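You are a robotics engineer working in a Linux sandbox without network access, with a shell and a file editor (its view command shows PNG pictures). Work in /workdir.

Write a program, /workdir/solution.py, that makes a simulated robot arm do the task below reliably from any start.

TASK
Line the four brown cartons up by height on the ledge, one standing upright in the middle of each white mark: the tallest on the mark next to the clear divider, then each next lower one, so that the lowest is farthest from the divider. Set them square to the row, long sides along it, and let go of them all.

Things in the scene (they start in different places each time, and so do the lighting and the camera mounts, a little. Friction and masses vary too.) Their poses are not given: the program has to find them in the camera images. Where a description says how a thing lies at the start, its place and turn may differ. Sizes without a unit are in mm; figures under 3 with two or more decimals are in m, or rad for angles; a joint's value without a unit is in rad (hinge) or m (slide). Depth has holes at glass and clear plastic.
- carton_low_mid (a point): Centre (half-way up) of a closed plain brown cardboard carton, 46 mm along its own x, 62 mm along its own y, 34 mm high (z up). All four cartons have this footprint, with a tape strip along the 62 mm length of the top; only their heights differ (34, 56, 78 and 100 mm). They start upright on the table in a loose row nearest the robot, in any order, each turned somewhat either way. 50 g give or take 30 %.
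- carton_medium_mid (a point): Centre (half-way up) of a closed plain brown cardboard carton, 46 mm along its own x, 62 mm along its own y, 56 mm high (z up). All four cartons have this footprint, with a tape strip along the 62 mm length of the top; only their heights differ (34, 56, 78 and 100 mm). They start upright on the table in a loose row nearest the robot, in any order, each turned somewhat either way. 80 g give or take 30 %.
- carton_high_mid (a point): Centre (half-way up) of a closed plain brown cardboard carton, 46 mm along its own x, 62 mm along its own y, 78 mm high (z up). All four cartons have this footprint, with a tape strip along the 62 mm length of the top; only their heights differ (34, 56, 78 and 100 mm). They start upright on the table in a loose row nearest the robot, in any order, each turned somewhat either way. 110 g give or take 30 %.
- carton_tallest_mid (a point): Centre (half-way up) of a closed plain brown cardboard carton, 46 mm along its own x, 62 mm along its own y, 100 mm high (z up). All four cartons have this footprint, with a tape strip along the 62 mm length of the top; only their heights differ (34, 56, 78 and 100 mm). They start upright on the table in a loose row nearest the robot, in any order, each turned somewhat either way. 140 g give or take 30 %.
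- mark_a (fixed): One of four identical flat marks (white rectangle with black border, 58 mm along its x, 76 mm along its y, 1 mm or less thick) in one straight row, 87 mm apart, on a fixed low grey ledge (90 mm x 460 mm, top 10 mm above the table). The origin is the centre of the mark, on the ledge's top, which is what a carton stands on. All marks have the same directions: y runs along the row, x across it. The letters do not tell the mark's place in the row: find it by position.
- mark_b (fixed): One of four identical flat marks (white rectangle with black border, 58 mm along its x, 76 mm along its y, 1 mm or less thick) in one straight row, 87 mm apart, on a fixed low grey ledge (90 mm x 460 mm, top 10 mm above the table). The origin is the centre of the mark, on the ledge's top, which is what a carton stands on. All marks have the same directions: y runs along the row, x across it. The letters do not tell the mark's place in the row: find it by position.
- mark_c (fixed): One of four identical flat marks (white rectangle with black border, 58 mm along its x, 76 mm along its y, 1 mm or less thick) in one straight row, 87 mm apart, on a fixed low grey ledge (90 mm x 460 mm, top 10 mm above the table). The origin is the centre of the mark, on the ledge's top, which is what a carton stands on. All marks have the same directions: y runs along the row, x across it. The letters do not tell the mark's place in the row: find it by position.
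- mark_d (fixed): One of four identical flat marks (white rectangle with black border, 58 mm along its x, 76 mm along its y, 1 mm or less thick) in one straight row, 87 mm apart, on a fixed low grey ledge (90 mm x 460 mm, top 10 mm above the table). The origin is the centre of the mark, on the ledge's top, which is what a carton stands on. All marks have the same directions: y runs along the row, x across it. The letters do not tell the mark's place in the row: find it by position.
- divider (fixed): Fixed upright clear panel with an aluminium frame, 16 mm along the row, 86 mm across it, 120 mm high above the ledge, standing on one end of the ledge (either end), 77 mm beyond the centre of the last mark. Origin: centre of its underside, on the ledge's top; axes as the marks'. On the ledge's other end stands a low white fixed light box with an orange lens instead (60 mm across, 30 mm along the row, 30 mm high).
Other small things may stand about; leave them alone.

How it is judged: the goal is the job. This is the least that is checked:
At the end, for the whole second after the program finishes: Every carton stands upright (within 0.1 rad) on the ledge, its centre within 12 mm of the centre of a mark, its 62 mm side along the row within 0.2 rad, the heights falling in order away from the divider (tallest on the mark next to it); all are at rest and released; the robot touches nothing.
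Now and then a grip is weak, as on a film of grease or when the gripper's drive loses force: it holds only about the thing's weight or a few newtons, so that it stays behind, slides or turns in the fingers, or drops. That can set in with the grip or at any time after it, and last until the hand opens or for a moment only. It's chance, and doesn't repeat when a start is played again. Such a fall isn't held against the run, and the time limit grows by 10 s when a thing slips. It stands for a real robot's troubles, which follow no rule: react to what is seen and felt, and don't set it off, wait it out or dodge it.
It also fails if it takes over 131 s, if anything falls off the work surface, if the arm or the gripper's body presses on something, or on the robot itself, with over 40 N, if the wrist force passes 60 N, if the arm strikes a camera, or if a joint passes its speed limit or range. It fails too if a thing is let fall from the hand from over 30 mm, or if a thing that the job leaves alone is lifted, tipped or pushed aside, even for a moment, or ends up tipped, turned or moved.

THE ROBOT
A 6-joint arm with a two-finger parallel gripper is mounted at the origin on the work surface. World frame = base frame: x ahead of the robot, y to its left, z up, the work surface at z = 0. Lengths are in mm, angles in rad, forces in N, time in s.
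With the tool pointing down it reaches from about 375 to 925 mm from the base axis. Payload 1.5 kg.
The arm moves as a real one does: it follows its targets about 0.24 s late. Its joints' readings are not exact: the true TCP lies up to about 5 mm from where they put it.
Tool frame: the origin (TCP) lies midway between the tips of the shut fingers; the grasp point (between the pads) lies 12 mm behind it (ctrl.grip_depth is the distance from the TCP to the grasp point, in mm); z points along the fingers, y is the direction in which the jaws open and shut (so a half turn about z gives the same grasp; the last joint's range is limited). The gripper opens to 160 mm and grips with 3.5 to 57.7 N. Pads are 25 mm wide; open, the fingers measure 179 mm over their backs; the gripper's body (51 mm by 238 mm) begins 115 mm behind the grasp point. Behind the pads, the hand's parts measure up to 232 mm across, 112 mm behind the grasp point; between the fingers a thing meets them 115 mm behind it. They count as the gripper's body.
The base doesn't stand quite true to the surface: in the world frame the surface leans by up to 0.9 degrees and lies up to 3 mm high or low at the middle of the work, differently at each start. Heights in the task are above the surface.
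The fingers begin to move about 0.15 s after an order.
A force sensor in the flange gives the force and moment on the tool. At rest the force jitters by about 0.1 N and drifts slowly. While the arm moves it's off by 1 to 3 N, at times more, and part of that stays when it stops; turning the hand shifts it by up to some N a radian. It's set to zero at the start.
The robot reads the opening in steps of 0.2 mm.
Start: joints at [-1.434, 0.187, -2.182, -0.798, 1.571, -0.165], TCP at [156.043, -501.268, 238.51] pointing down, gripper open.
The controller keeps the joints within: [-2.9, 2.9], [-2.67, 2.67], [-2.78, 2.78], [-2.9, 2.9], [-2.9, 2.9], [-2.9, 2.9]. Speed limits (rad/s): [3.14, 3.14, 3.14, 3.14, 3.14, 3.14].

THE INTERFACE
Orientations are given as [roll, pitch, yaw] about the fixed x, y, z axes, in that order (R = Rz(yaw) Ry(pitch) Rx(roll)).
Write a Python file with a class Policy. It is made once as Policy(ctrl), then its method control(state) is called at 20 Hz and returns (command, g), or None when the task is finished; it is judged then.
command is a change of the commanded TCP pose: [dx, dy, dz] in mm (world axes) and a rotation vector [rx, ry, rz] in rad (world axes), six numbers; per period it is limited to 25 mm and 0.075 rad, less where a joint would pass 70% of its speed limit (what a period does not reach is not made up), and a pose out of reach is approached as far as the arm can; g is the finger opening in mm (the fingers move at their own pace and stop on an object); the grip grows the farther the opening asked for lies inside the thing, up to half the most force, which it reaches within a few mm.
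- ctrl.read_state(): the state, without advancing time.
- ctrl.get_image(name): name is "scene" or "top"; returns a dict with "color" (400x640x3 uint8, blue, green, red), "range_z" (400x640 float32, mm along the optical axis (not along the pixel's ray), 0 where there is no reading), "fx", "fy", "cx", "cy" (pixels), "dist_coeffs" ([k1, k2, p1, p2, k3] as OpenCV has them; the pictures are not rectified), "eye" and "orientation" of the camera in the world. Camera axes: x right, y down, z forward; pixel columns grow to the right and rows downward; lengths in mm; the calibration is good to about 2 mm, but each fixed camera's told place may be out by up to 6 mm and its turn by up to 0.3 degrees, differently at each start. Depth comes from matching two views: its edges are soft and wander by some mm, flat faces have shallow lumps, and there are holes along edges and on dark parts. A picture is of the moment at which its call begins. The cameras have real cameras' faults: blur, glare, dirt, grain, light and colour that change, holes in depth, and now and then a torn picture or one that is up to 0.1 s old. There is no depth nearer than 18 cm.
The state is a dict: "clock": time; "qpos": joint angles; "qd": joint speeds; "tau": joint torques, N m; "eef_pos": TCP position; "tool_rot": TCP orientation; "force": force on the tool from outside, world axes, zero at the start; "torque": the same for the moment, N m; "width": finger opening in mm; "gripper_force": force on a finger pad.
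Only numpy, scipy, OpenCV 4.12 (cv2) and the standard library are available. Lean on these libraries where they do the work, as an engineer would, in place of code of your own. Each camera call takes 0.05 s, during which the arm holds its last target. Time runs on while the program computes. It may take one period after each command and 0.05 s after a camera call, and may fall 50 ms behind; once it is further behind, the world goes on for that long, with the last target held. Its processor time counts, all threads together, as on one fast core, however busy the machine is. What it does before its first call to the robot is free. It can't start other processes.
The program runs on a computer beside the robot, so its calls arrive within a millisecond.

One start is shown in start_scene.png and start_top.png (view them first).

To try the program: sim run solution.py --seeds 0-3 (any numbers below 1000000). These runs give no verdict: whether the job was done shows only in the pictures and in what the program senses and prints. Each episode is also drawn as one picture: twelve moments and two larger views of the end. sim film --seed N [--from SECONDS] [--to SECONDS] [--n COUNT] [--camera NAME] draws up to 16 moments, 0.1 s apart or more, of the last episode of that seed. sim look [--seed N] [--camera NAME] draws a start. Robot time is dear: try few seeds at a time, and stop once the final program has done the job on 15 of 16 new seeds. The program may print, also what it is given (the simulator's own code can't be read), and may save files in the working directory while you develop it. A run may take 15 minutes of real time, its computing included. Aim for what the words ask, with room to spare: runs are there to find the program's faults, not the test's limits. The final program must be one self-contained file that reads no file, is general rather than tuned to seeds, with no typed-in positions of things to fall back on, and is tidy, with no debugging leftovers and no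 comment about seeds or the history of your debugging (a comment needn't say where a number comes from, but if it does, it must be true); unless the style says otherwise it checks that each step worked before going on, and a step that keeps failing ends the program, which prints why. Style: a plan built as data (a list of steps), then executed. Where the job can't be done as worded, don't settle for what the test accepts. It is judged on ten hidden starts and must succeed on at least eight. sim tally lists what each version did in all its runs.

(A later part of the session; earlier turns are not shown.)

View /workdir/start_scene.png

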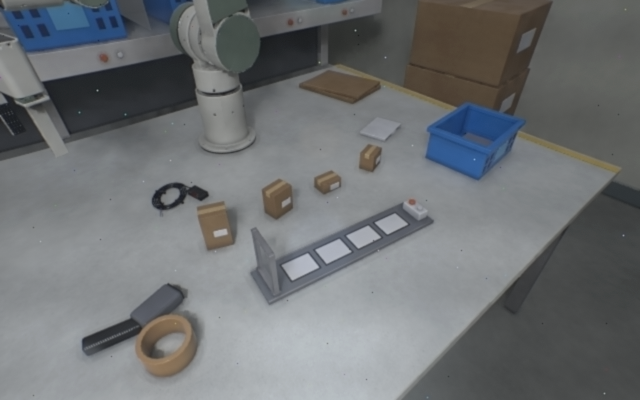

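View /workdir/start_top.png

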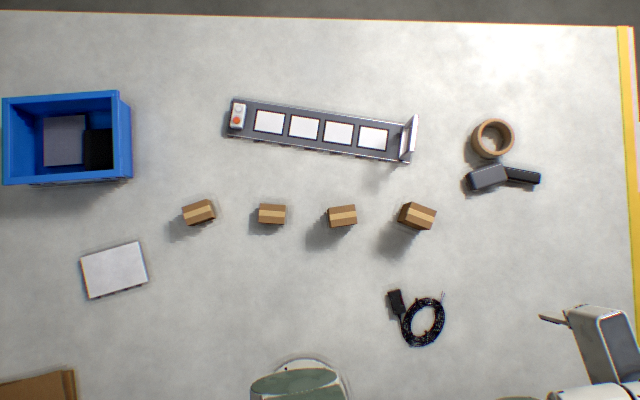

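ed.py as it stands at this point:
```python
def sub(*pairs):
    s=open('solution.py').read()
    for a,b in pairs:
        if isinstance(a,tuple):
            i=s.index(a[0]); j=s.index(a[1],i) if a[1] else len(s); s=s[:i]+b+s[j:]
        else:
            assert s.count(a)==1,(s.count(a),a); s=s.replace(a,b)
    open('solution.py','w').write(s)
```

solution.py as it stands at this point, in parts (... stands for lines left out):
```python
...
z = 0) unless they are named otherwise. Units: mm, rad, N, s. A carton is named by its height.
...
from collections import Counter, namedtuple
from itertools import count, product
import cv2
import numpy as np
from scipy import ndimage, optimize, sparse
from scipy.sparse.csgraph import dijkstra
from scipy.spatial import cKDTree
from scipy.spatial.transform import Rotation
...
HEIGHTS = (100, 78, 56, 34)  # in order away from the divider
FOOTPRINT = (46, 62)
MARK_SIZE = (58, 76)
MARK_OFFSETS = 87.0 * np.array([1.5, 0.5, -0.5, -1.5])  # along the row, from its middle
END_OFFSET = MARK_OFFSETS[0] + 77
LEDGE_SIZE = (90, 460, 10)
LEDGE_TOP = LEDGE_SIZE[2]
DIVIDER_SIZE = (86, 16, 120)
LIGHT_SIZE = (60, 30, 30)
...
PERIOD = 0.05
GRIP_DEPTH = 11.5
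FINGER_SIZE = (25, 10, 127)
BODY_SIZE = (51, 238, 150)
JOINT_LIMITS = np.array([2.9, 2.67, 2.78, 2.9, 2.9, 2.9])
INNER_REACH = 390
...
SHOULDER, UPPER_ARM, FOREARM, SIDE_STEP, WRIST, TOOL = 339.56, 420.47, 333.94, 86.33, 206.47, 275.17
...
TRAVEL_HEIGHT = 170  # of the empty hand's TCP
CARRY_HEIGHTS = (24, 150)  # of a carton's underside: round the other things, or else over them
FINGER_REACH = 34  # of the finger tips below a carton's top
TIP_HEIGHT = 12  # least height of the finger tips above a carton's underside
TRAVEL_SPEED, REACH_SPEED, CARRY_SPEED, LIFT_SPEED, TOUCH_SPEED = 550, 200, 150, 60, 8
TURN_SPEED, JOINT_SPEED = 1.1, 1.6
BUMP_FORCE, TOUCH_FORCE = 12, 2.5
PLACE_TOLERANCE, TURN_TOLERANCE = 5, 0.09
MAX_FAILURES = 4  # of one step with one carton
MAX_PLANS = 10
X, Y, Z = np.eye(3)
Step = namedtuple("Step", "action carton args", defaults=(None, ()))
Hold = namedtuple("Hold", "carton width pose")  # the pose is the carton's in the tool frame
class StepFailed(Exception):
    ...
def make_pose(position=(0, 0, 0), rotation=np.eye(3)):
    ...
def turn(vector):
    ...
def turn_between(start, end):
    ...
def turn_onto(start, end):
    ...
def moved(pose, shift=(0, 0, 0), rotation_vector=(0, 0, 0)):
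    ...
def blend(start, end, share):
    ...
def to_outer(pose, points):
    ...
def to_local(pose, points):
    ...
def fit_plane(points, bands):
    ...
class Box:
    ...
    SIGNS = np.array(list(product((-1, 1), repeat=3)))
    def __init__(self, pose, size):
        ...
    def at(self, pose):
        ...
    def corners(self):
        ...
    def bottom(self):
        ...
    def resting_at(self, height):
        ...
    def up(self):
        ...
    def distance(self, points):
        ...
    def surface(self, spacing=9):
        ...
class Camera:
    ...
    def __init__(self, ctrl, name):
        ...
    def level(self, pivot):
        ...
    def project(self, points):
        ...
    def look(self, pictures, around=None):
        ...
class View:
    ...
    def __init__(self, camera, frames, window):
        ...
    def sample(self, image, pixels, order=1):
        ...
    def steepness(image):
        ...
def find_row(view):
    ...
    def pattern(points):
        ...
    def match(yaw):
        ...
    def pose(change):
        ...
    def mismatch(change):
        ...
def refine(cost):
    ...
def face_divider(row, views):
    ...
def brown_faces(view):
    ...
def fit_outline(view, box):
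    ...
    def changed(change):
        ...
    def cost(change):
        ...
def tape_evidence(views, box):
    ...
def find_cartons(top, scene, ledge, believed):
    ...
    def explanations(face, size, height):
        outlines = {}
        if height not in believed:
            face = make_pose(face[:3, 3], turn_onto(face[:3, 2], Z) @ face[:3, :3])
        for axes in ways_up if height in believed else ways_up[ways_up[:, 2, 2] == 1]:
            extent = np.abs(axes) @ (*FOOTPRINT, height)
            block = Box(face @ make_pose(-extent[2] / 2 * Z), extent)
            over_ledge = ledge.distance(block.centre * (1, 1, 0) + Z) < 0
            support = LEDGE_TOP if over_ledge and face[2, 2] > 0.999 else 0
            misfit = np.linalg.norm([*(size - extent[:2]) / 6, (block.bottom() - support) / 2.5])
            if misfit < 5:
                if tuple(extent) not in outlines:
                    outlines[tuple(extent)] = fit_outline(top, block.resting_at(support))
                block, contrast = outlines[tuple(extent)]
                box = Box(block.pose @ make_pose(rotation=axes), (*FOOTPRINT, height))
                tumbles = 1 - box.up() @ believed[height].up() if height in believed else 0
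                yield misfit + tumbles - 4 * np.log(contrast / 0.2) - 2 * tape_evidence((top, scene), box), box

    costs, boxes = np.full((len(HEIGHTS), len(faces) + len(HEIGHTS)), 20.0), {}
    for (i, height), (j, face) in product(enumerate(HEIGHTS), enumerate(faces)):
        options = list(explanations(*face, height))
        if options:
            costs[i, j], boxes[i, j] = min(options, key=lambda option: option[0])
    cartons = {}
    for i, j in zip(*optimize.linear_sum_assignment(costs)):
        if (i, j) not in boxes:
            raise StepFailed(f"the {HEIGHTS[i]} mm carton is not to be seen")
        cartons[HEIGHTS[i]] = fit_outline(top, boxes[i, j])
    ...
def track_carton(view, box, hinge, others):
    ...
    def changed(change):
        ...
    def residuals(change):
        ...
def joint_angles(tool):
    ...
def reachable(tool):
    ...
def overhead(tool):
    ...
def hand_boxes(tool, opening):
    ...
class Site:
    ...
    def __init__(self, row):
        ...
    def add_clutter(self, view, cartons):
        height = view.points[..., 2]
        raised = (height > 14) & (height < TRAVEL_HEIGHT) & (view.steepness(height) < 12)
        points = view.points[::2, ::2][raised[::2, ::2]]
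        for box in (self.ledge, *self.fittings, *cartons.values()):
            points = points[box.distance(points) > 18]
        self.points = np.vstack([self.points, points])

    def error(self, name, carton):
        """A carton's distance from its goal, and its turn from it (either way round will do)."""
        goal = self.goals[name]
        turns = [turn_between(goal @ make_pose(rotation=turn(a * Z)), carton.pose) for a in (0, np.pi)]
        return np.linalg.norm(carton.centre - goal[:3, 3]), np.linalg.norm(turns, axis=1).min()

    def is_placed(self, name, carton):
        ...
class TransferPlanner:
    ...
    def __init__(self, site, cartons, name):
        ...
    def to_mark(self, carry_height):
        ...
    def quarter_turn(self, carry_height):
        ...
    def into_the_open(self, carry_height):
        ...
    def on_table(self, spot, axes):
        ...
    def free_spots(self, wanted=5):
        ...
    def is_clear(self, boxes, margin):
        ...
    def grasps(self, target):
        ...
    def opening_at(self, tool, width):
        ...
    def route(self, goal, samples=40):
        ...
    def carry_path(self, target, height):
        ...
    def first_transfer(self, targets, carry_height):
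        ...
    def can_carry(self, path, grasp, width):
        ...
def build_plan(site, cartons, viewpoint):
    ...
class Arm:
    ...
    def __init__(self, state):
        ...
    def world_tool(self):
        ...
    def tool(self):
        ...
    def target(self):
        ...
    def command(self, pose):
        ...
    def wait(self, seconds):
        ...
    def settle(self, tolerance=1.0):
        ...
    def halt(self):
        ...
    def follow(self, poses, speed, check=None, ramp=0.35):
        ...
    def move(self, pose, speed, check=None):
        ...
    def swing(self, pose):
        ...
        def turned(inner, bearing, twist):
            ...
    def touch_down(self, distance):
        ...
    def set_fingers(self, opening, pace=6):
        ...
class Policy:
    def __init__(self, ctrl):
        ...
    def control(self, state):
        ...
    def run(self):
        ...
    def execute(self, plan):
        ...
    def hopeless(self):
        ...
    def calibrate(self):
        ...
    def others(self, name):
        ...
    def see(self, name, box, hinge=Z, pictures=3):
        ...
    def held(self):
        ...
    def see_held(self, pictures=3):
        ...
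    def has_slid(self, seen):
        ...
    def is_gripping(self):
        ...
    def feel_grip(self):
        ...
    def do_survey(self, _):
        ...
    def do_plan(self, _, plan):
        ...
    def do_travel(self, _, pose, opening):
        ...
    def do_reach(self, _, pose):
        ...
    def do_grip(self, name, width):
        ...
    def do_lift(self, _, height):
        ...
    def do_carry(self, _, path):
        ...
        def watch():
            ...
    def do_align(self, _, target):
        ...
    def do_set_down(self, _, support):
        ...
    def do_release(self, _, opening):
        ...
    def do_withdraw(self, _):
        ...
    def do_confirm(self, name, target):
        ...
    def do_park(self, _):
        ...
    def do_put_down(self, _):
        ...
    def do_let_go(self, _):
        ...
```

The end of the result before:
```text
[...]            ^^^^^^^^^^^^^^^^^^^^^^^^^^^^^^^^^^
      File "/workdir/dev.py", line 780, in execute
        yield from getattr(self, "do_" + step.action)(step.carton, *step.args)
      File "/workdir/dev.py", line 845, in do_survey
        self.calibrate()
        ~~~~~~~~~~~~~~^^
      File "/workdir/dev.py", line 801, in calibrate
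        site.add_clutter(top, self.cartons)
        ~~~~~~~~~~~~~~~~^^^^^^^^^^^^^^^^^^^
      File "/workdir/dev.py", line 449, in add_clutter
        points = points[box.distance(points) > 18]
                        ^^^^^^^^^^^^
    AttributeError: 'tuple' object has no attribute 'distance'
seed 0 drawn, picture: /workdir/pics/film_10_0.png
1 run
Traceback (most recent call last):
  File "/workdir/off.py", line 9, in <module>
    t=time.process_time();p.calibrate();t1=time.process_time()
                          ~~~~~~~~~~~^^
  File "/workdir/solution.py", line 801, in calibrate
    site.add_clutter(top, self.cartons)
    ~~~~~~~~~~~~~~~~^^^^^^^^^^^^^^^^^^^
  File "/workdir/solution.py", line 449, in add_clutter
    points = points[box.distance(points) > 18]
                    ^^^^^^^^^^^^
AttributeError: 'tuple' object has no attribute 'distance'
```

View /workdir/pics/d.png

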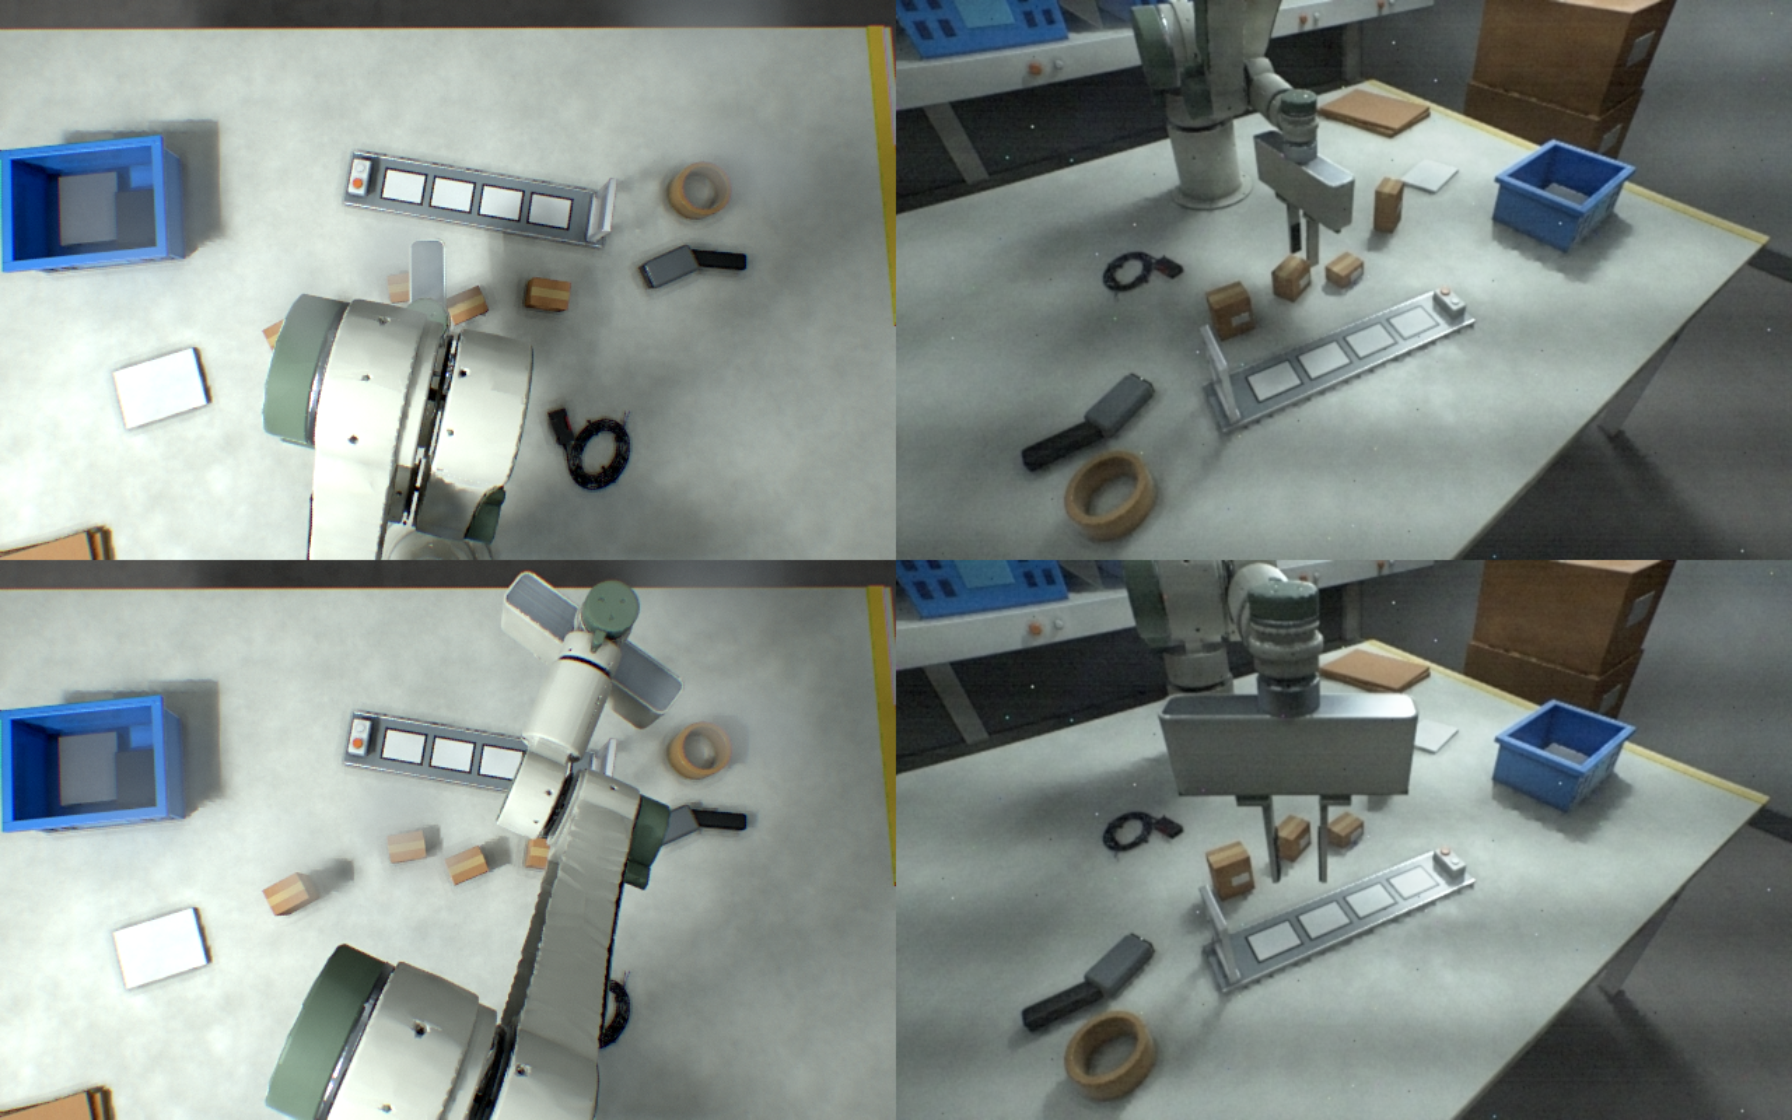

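```bash
cd /workdir; grep -n "fit_outline\|def is_over_ledge" solution.py; python3 - <<'E'
from ed import sub
sub(("fit_outline(top, boxes[i, j])","boxes[i, j]"),
("    def error(self, name",'''    def is_over_ledge(self, box):
        corners = to_local(self.row, box.corners())[:, :2]
        return (np.abs(corners) < self.ledge.size[:2] / 2).all(1).any()

    def error(self, name'''))
E
export OMP_NUM_THREADS=1 OPENBLAS_NUM_THREADS=1; python3 off.py | grep -vE 'row by'
```

View /workdir/pics/d.png

```text
300:def fit_outline(view, box):
357:                    outlines[tuple(extent)] = fit_outline(top, block.resting_at(support))
372:        cartons[HEIGHTS[i]] = fit_outline(top, boxes[i, j])
0 t 0.79 0.08 row [630.2 -79.   10. ] [-17.6 -98.4] base [574.1   0.2  -1.4] scene [578.2   0.3  -8.7]
    100 [394.6 230.7  50. ] [0. 0. 1.] tape 1.26 [-0.9 -0.2  1.9  2.8] [-0.5 -0.5  1.4  4.6] [0.5 0.2 0.8 5. ]
    78 [ 457.4 -194.9   39. ] [0. 0. 1.] tape 0.84 [0.3 1.8 0.1 5.8] [0.1 2.2 0.  3.9] [-0.6  2.4  0.3  6.1]
    56 [441.1 -58.   28. ] [0. 0. 1.] tape 1.12 [ 0.  -1.1 -1.   6.3] [-1.1 -1.1 -0.9  8.6] [-0.5 -0.4 -1.   6.2]
    34 [474.2  43.5  17. ] [0. 0. 1.] tape 1.16 [-0.  -2.6 -0.4  2. ] [-0.4 -3.7 -0.7  0.7] [-0.7 -2.4 -0.7  1.6]
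    [(34, 'travel', 86.0), (34, 'lift', 24.0), (56, 'travel', 86.0), (56, 'lift', 24.0), (78, 'travel', 86.0), (78, 'lift', 24.0), (100, 'travel', 86.0), (100, 'lift', 24.0)]
    again [(array([0., 0., 1.]), 0.0, 1.2599999904632568), (array([0., 0., 1.]), 0.0, 0.8399999737739563), (array([0., 0., 1.]), 0.0, 1.1200000047683716), (array([0., 0., 1.]), 0.0, 1.159999966621399)]
1 t 0.77 0.08 row [592.6  37.5  10. ] [-16.2  98.7] base [569.3   4.2   0.6] scene [568.7   8.3   5. ]
    100 [ 472.3 -221.4   50. ] [0. 0. 1.] tape 1.26 [ 2.  -0.7 -0.1  2. ] [ 2.1 -0.8 -0.7  0.6] [ 2.1 -0.4 -0.4  2.4]
    78 [423.9  62.1  39. ] [0. 0. 1.] tape 1.21 [ 0.3 -1.   0.1  2.1] [ 0.8 -1.  -0.2  3. ] [-0.3 -1.   0.8  0.6]
    56 [411.5 256.3  28. ] [0. 0. 1.] tape 0.66 [ 0.   5.  -0.7  1.5] [0.4 4.4 1.1 7.3] [0.3 3.8 1.2 3.1]
    34 [454.8 -66.2  17. ] [0. 0. 1.] tape 1.05 [-0.9  1.2 -0.4  1.9] [-1.3  0.9  0.4  1.6] [-0.6  0.1 -0.7  2.6]
    [(100, 'travel', 86.0), (100, 'lift', 24.0), (78, 'travel', 86.0), (78, 'lift', 24.0), (56, 'travel', 86.0), (56, 'lift', 24.0), (34, 'travel', 86.0), (34, 'lift', 24.0)]
    again [(array([0., 0., 1.]), 0.0, 1.2599999904632568), (array([0., 0., 1.]), 0.0, 1.2100000381469727), (array([0., 0., 1.]), 0.0, 0.6600000262260437), (array([0., 0., 1.]), 0.0, 1.0499999523162842)]
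2 t 0.76 0.09 row [684.9 -50.8  10. ] [-14.7 -98.9] base [573.5  -1.4  -0.5] scene [577.   -2.8   1.2]
    100 [442.2 221.3  50. ] [0. 0. 1.] tape 0.66 [ 0.1  1.3 -0.   5.6] [-0.2  1.1 -2.   6.1] [0.1 2.2 0.7 1.6]
    78 [ 500.  -125.8   39. ] [0. 0. 1.] tape 1.26 [ 0.4 -1.9  0.1  1.4] [ 0.1 -1.   0.2  0.4] [ 0.7 -1.6 -0.9  0.6]
    56 [507.2 106.1  28. ] [0. 0. 1.] tape 1.26 [-1.3  0.   0.1  2.4] [-1.9 -0.1 -1.1  3.5] [-1.2  0.7  1.1  2.3]
    34 [ 390.3 -248.5   17. ] [0. 0. 1.] tape 1.14 [1.5 0.  0.8 0.3] [1.4 0.  0.4 0.2] [1.4 0.5 1.6 2.2]
    [(34, 'travel', 86.0), (34, 'lift', 24.0), (56, 'travel', 86.0), (56, 'lift', 24.0), (78, 'travel', 86.0), (78, 'lift', 24.0), (100, 'travel', 86.0), (100, 'lift', 24.0)]
    again [(array([0., 0., 1.]), 0.0, 0.6600000262260437), (array([0., 0., 1.]), 0.0, 1.2599999904632568), (array([0., 0., 1.]), 0.0, 1.2599999904632568), (array([0., 0., 1.]), 0.0, 1.1399999856948853)]
3 t 0.74 0.09 row [615.  -35.1  10. ] [ -2.9 100. ] base [571.   -2.3   0.4] scene [572.1  -4.6   4.5]
    100 [439.3 -92.5  50. ] [0. 0. 1.] tape 1.26 [-0.4 -0.9  1.4  2.1] [ 0.5 -1.1  0.6  2.5] [-0.2 -0.2  0.2  0.6]
    78 [427.3  87.9  39. ] [0. 0. 1.] tape 1.26 [ 0.2  0.9 -0.2  0.2] [-0.9  1.2 -0.8  4.6] [-0.7 -0.2 -1.5  5. ]
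    56 [ 423.2 -245.9   28. ] [0. 0. 1.] tape 1.26 [ 0.3 -0.8 -0.3  0.4] [ 0.8 -1.6 -0.6  0.5] [ 1.2 -0.9 -1.2  0.7]
    34 [444.6 239.9  17. ] [0. 0. 1.] tape 0.66 [1.  1.6 0.3 4.4] [0.4 0.9 1.2 6.3] [ 0.2  2.6  0.3 12.6]
    [(100, 'travel', 86.0), (100, 'lift', 24.0), (78, 'travel', 86.0), (78, 'lift', 24.0), (56, 'travel', 86.0), (56, 'lift', 24.0), (34, 'travel', 86.0), (34, 'lift', 24.0)]
    again [(array([0., 0., 1.]), 0.0, 1.2599999904632568), (array([0., 0., 1.]), 0.0, 1.2599999904632568), (array([0., 0., 1.]), 0.0, 1.2599999904632568), (array([0., 0., 1.]), 0.0, 0.6600000262260437)]
4 t 0.76 0.08 row [638.7 -21.   10. ] [-15.5 -98.8] base [572.2  -1.8  -0.2] scene [574.5  -3.6  -3.4]
    100 [ 465.  -226.1   50. ] [0. 0. 1.] tape 0.84 [ 3.2  0.2 -0.2  0.6] [3.2 0.1 0.4 0.3] [3.6 0.9 0.1 2.3]
    78 [469.2 -53.4  39. ] [0. 0. 1.] tape 1.26 [-0.3 -0.9  0.3  5. ] [-0.5 -1.3  0.7  4.6] [ 0.3 -1.8 -0.4  4.5]
    56 [487.   92.7  28. ] [0. 0. 1.] tape 1.26 [-0.4  0.4  0.4  5.1] [ 0.2 -0.3  0.4  7.3] [ 0.4  1.1 -0.7  5.6]
    34 [447.1 224.9  17. ] [0. 0. 1.] tape 1.26 [-3.   1.7  1.   3.7] [-2.9  1.2  0.7  3.9] [-2.6  3.2 -0.4  1. ]
    [(34, 'travel', 86.0), (34, 'lift', 24.0), (56, 'travel', 86.0), (56, 'lift', 24.0), (78, 'travel', 86.0), (78, 'lift', 24.0), (100, 'travel', 86.0), (100, 'lift', 24.0)]
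    again [(array([0., 0., 1.]), 0.0, 0.8399999737739563), (array([0., 0., 1.]), 0.0, 1.2599999904632568), (array([0., 0., 1.]), 0.0, 1.2599999904632568), (array([0., 0., 1.]), 0.0, 1.2599999904632568)]
5 t 0.74 0.09 row [644.6  36.9  10. ] [ -8.1 -99.7] base [570.    0.1  -0.2] scene [570.1   0.3   0.9]
    100 [430.4 253.2  50. ] [0. 0. 1.] tape 1.16 [-1.6  1.8  1.   1.8] [-1.9  2.   3.   2.4] [-1.7  2.   1.   0.4]
    78 [ 418.6 -245.4   39. ] [0. 0. 1.] tape 0.74 [3.1 0.1 0.  0.5] [ 2.1 -0.4  0.6  2.1] [2.1 0.4 0.9 1. ]
    56 [440.9  80.7  28. ] [0. 0. 1.] tape 0.84 [-0.2  0.2 -0.7  3.8] [-0.  -0.2 -0.1  4.8] [ 0.6 -0.4 -0.6  1.1]
    34 [429.2 -72.8  17. ] [0. 0. 1.] tape 0.84 [-0.3 -1.3 -0.5  3.8] [-0.6  1.1 -0.2  3.8] [-0.6  0.7 -0.4  7.4]
    [(34, 'travel', 86.0), (34, 'lift', 24.0), (56, 'travel', 86.0), (56, 'lift', 24.0), (78, 'travel', 86.0), (78, 'lift', 24.0), (100, 'travel', 86.0), (100, 'lift', 24.0)]
    again [(array([0., 0., 1.]), 0.0, 1.159999966621399), (array([0., 0., 1.]), 0.0, 0.7400000095367432), (array([0., 0., 1.]), 0.0, 0.8399999737739563), (array([0., 0., 1.]), 0.0, 0.8399999737739563)]
6 t 0.73 0.09 row [601.4 -63.5  10. ] [ 4.1 99.9] base [569.   -2.1  -1.1] scene [567.9  -4.3  -2.2]
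    100 [ 477.9 -293.7   50. ] [0. 0. 1.] tape 1.26 [ 0.4 -3.9  0.3  1.7] [ 0.5 -3.7 -0.3  1.8] [ 1.1 -3.9  0.1  0.8]
    78 [ 420.2 -107.1   39. ] [0. 0. 1.] tape 1.26 [-0.6 -0.9 -0.6  0.6] [-0.9  0.1  0.4  1.8] [ 0.4 -1.2 -0.7  1.8]
    56 [373.9 263.4  28. ] [0. 0. 1.] tape 1.23 [-2.1  1.6  0.7  3.4] [-1.6  3.3  0.7  5.1] [-1.5  1.5  0.9  4.3]
    34 [489.3  36.6  17. ] [0. 0. 1.] tape 1.26 [-0.9  0.7  0.2  1.2] [-0.9  0.8 -0.5  0.7] [-0.4 -0.1 -0.   2.4]
    [(100, 'travel', 86.0), (100, 'lift', 24.0), (78, 'travel', 86.0), (78, 'lift', 24.0), (56, 'travel', 86.0), (56, 'lift', 24.0), (34, 'travel', 86.0), (34, 'lift', 24.0)]
    again [(array([0., 0., 1.]), 0.0, 1.2599999904632568), (array([0., 0., 1.]), 0.0, 1.2599999904632568), (array([0., 0., 1.]), 0.0, 1.2300000190734863), (array([0., 0., 1.]), 0.0, 1.2599999904632568)]
7 t 0.75 0.09 row [627.5  15.1  10. ] [ 9.7 99.5] base [571.4  -3.2   0. ] scene [572.7  -6.5  -1.3]
    100 [485.2 -97.1  50. ] [0. 0. 1.] tape 1.26 [-0.8 -0.9  0.   2. ] [-0.4 -0.7  0.9  1.4] [-0.2 -0.8  1.   1.8]
    78 [ 451.4 -247.8   39. ] [0. 0. 1.] tape 1.26 [-2.4 -2.4 -0.7  2.5] [-2.7 -2.2 -0.5  3.2] [-2.5 -1.7  0.2  0.1]
    56 [411.2 285.3  28. ] [0. 0. 1.] tape 0.66 [3.7 0.7 0.9 2.8] [ 4.5  0.7 -0.   2.8] [3.5 1.2 0.2 8.5]
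    34 [449.7  31.5  17. ] [0. 0. 1.] tape 0.84 [ 0.4  1.4 -0.7  1.7] [ 0.3  1.2 -0.3  3.1] [ 1.1  1.  -1.9  0.2]
    [(100, 'travel', 86.0), (100, 'lift', 24.0), (78, 'travel', 86.0), (78, 'lift', 24.0), (56, 'travel', 86.0), (56, 'lift', 24.0), (34, 'travel', 86.0), (34, 'lift', 24.0)]
    again [(array([0., 0., 1.]), 0.0, 1.2599999904632568), (array([0., 0., 1.]), 0.0, 1.2599999904632568), (array([0., 0., 1.]), 0.0, 0.6600000262260437), (array([0., 0., 1.]), 0.0, 0.8399999737739563)]
```

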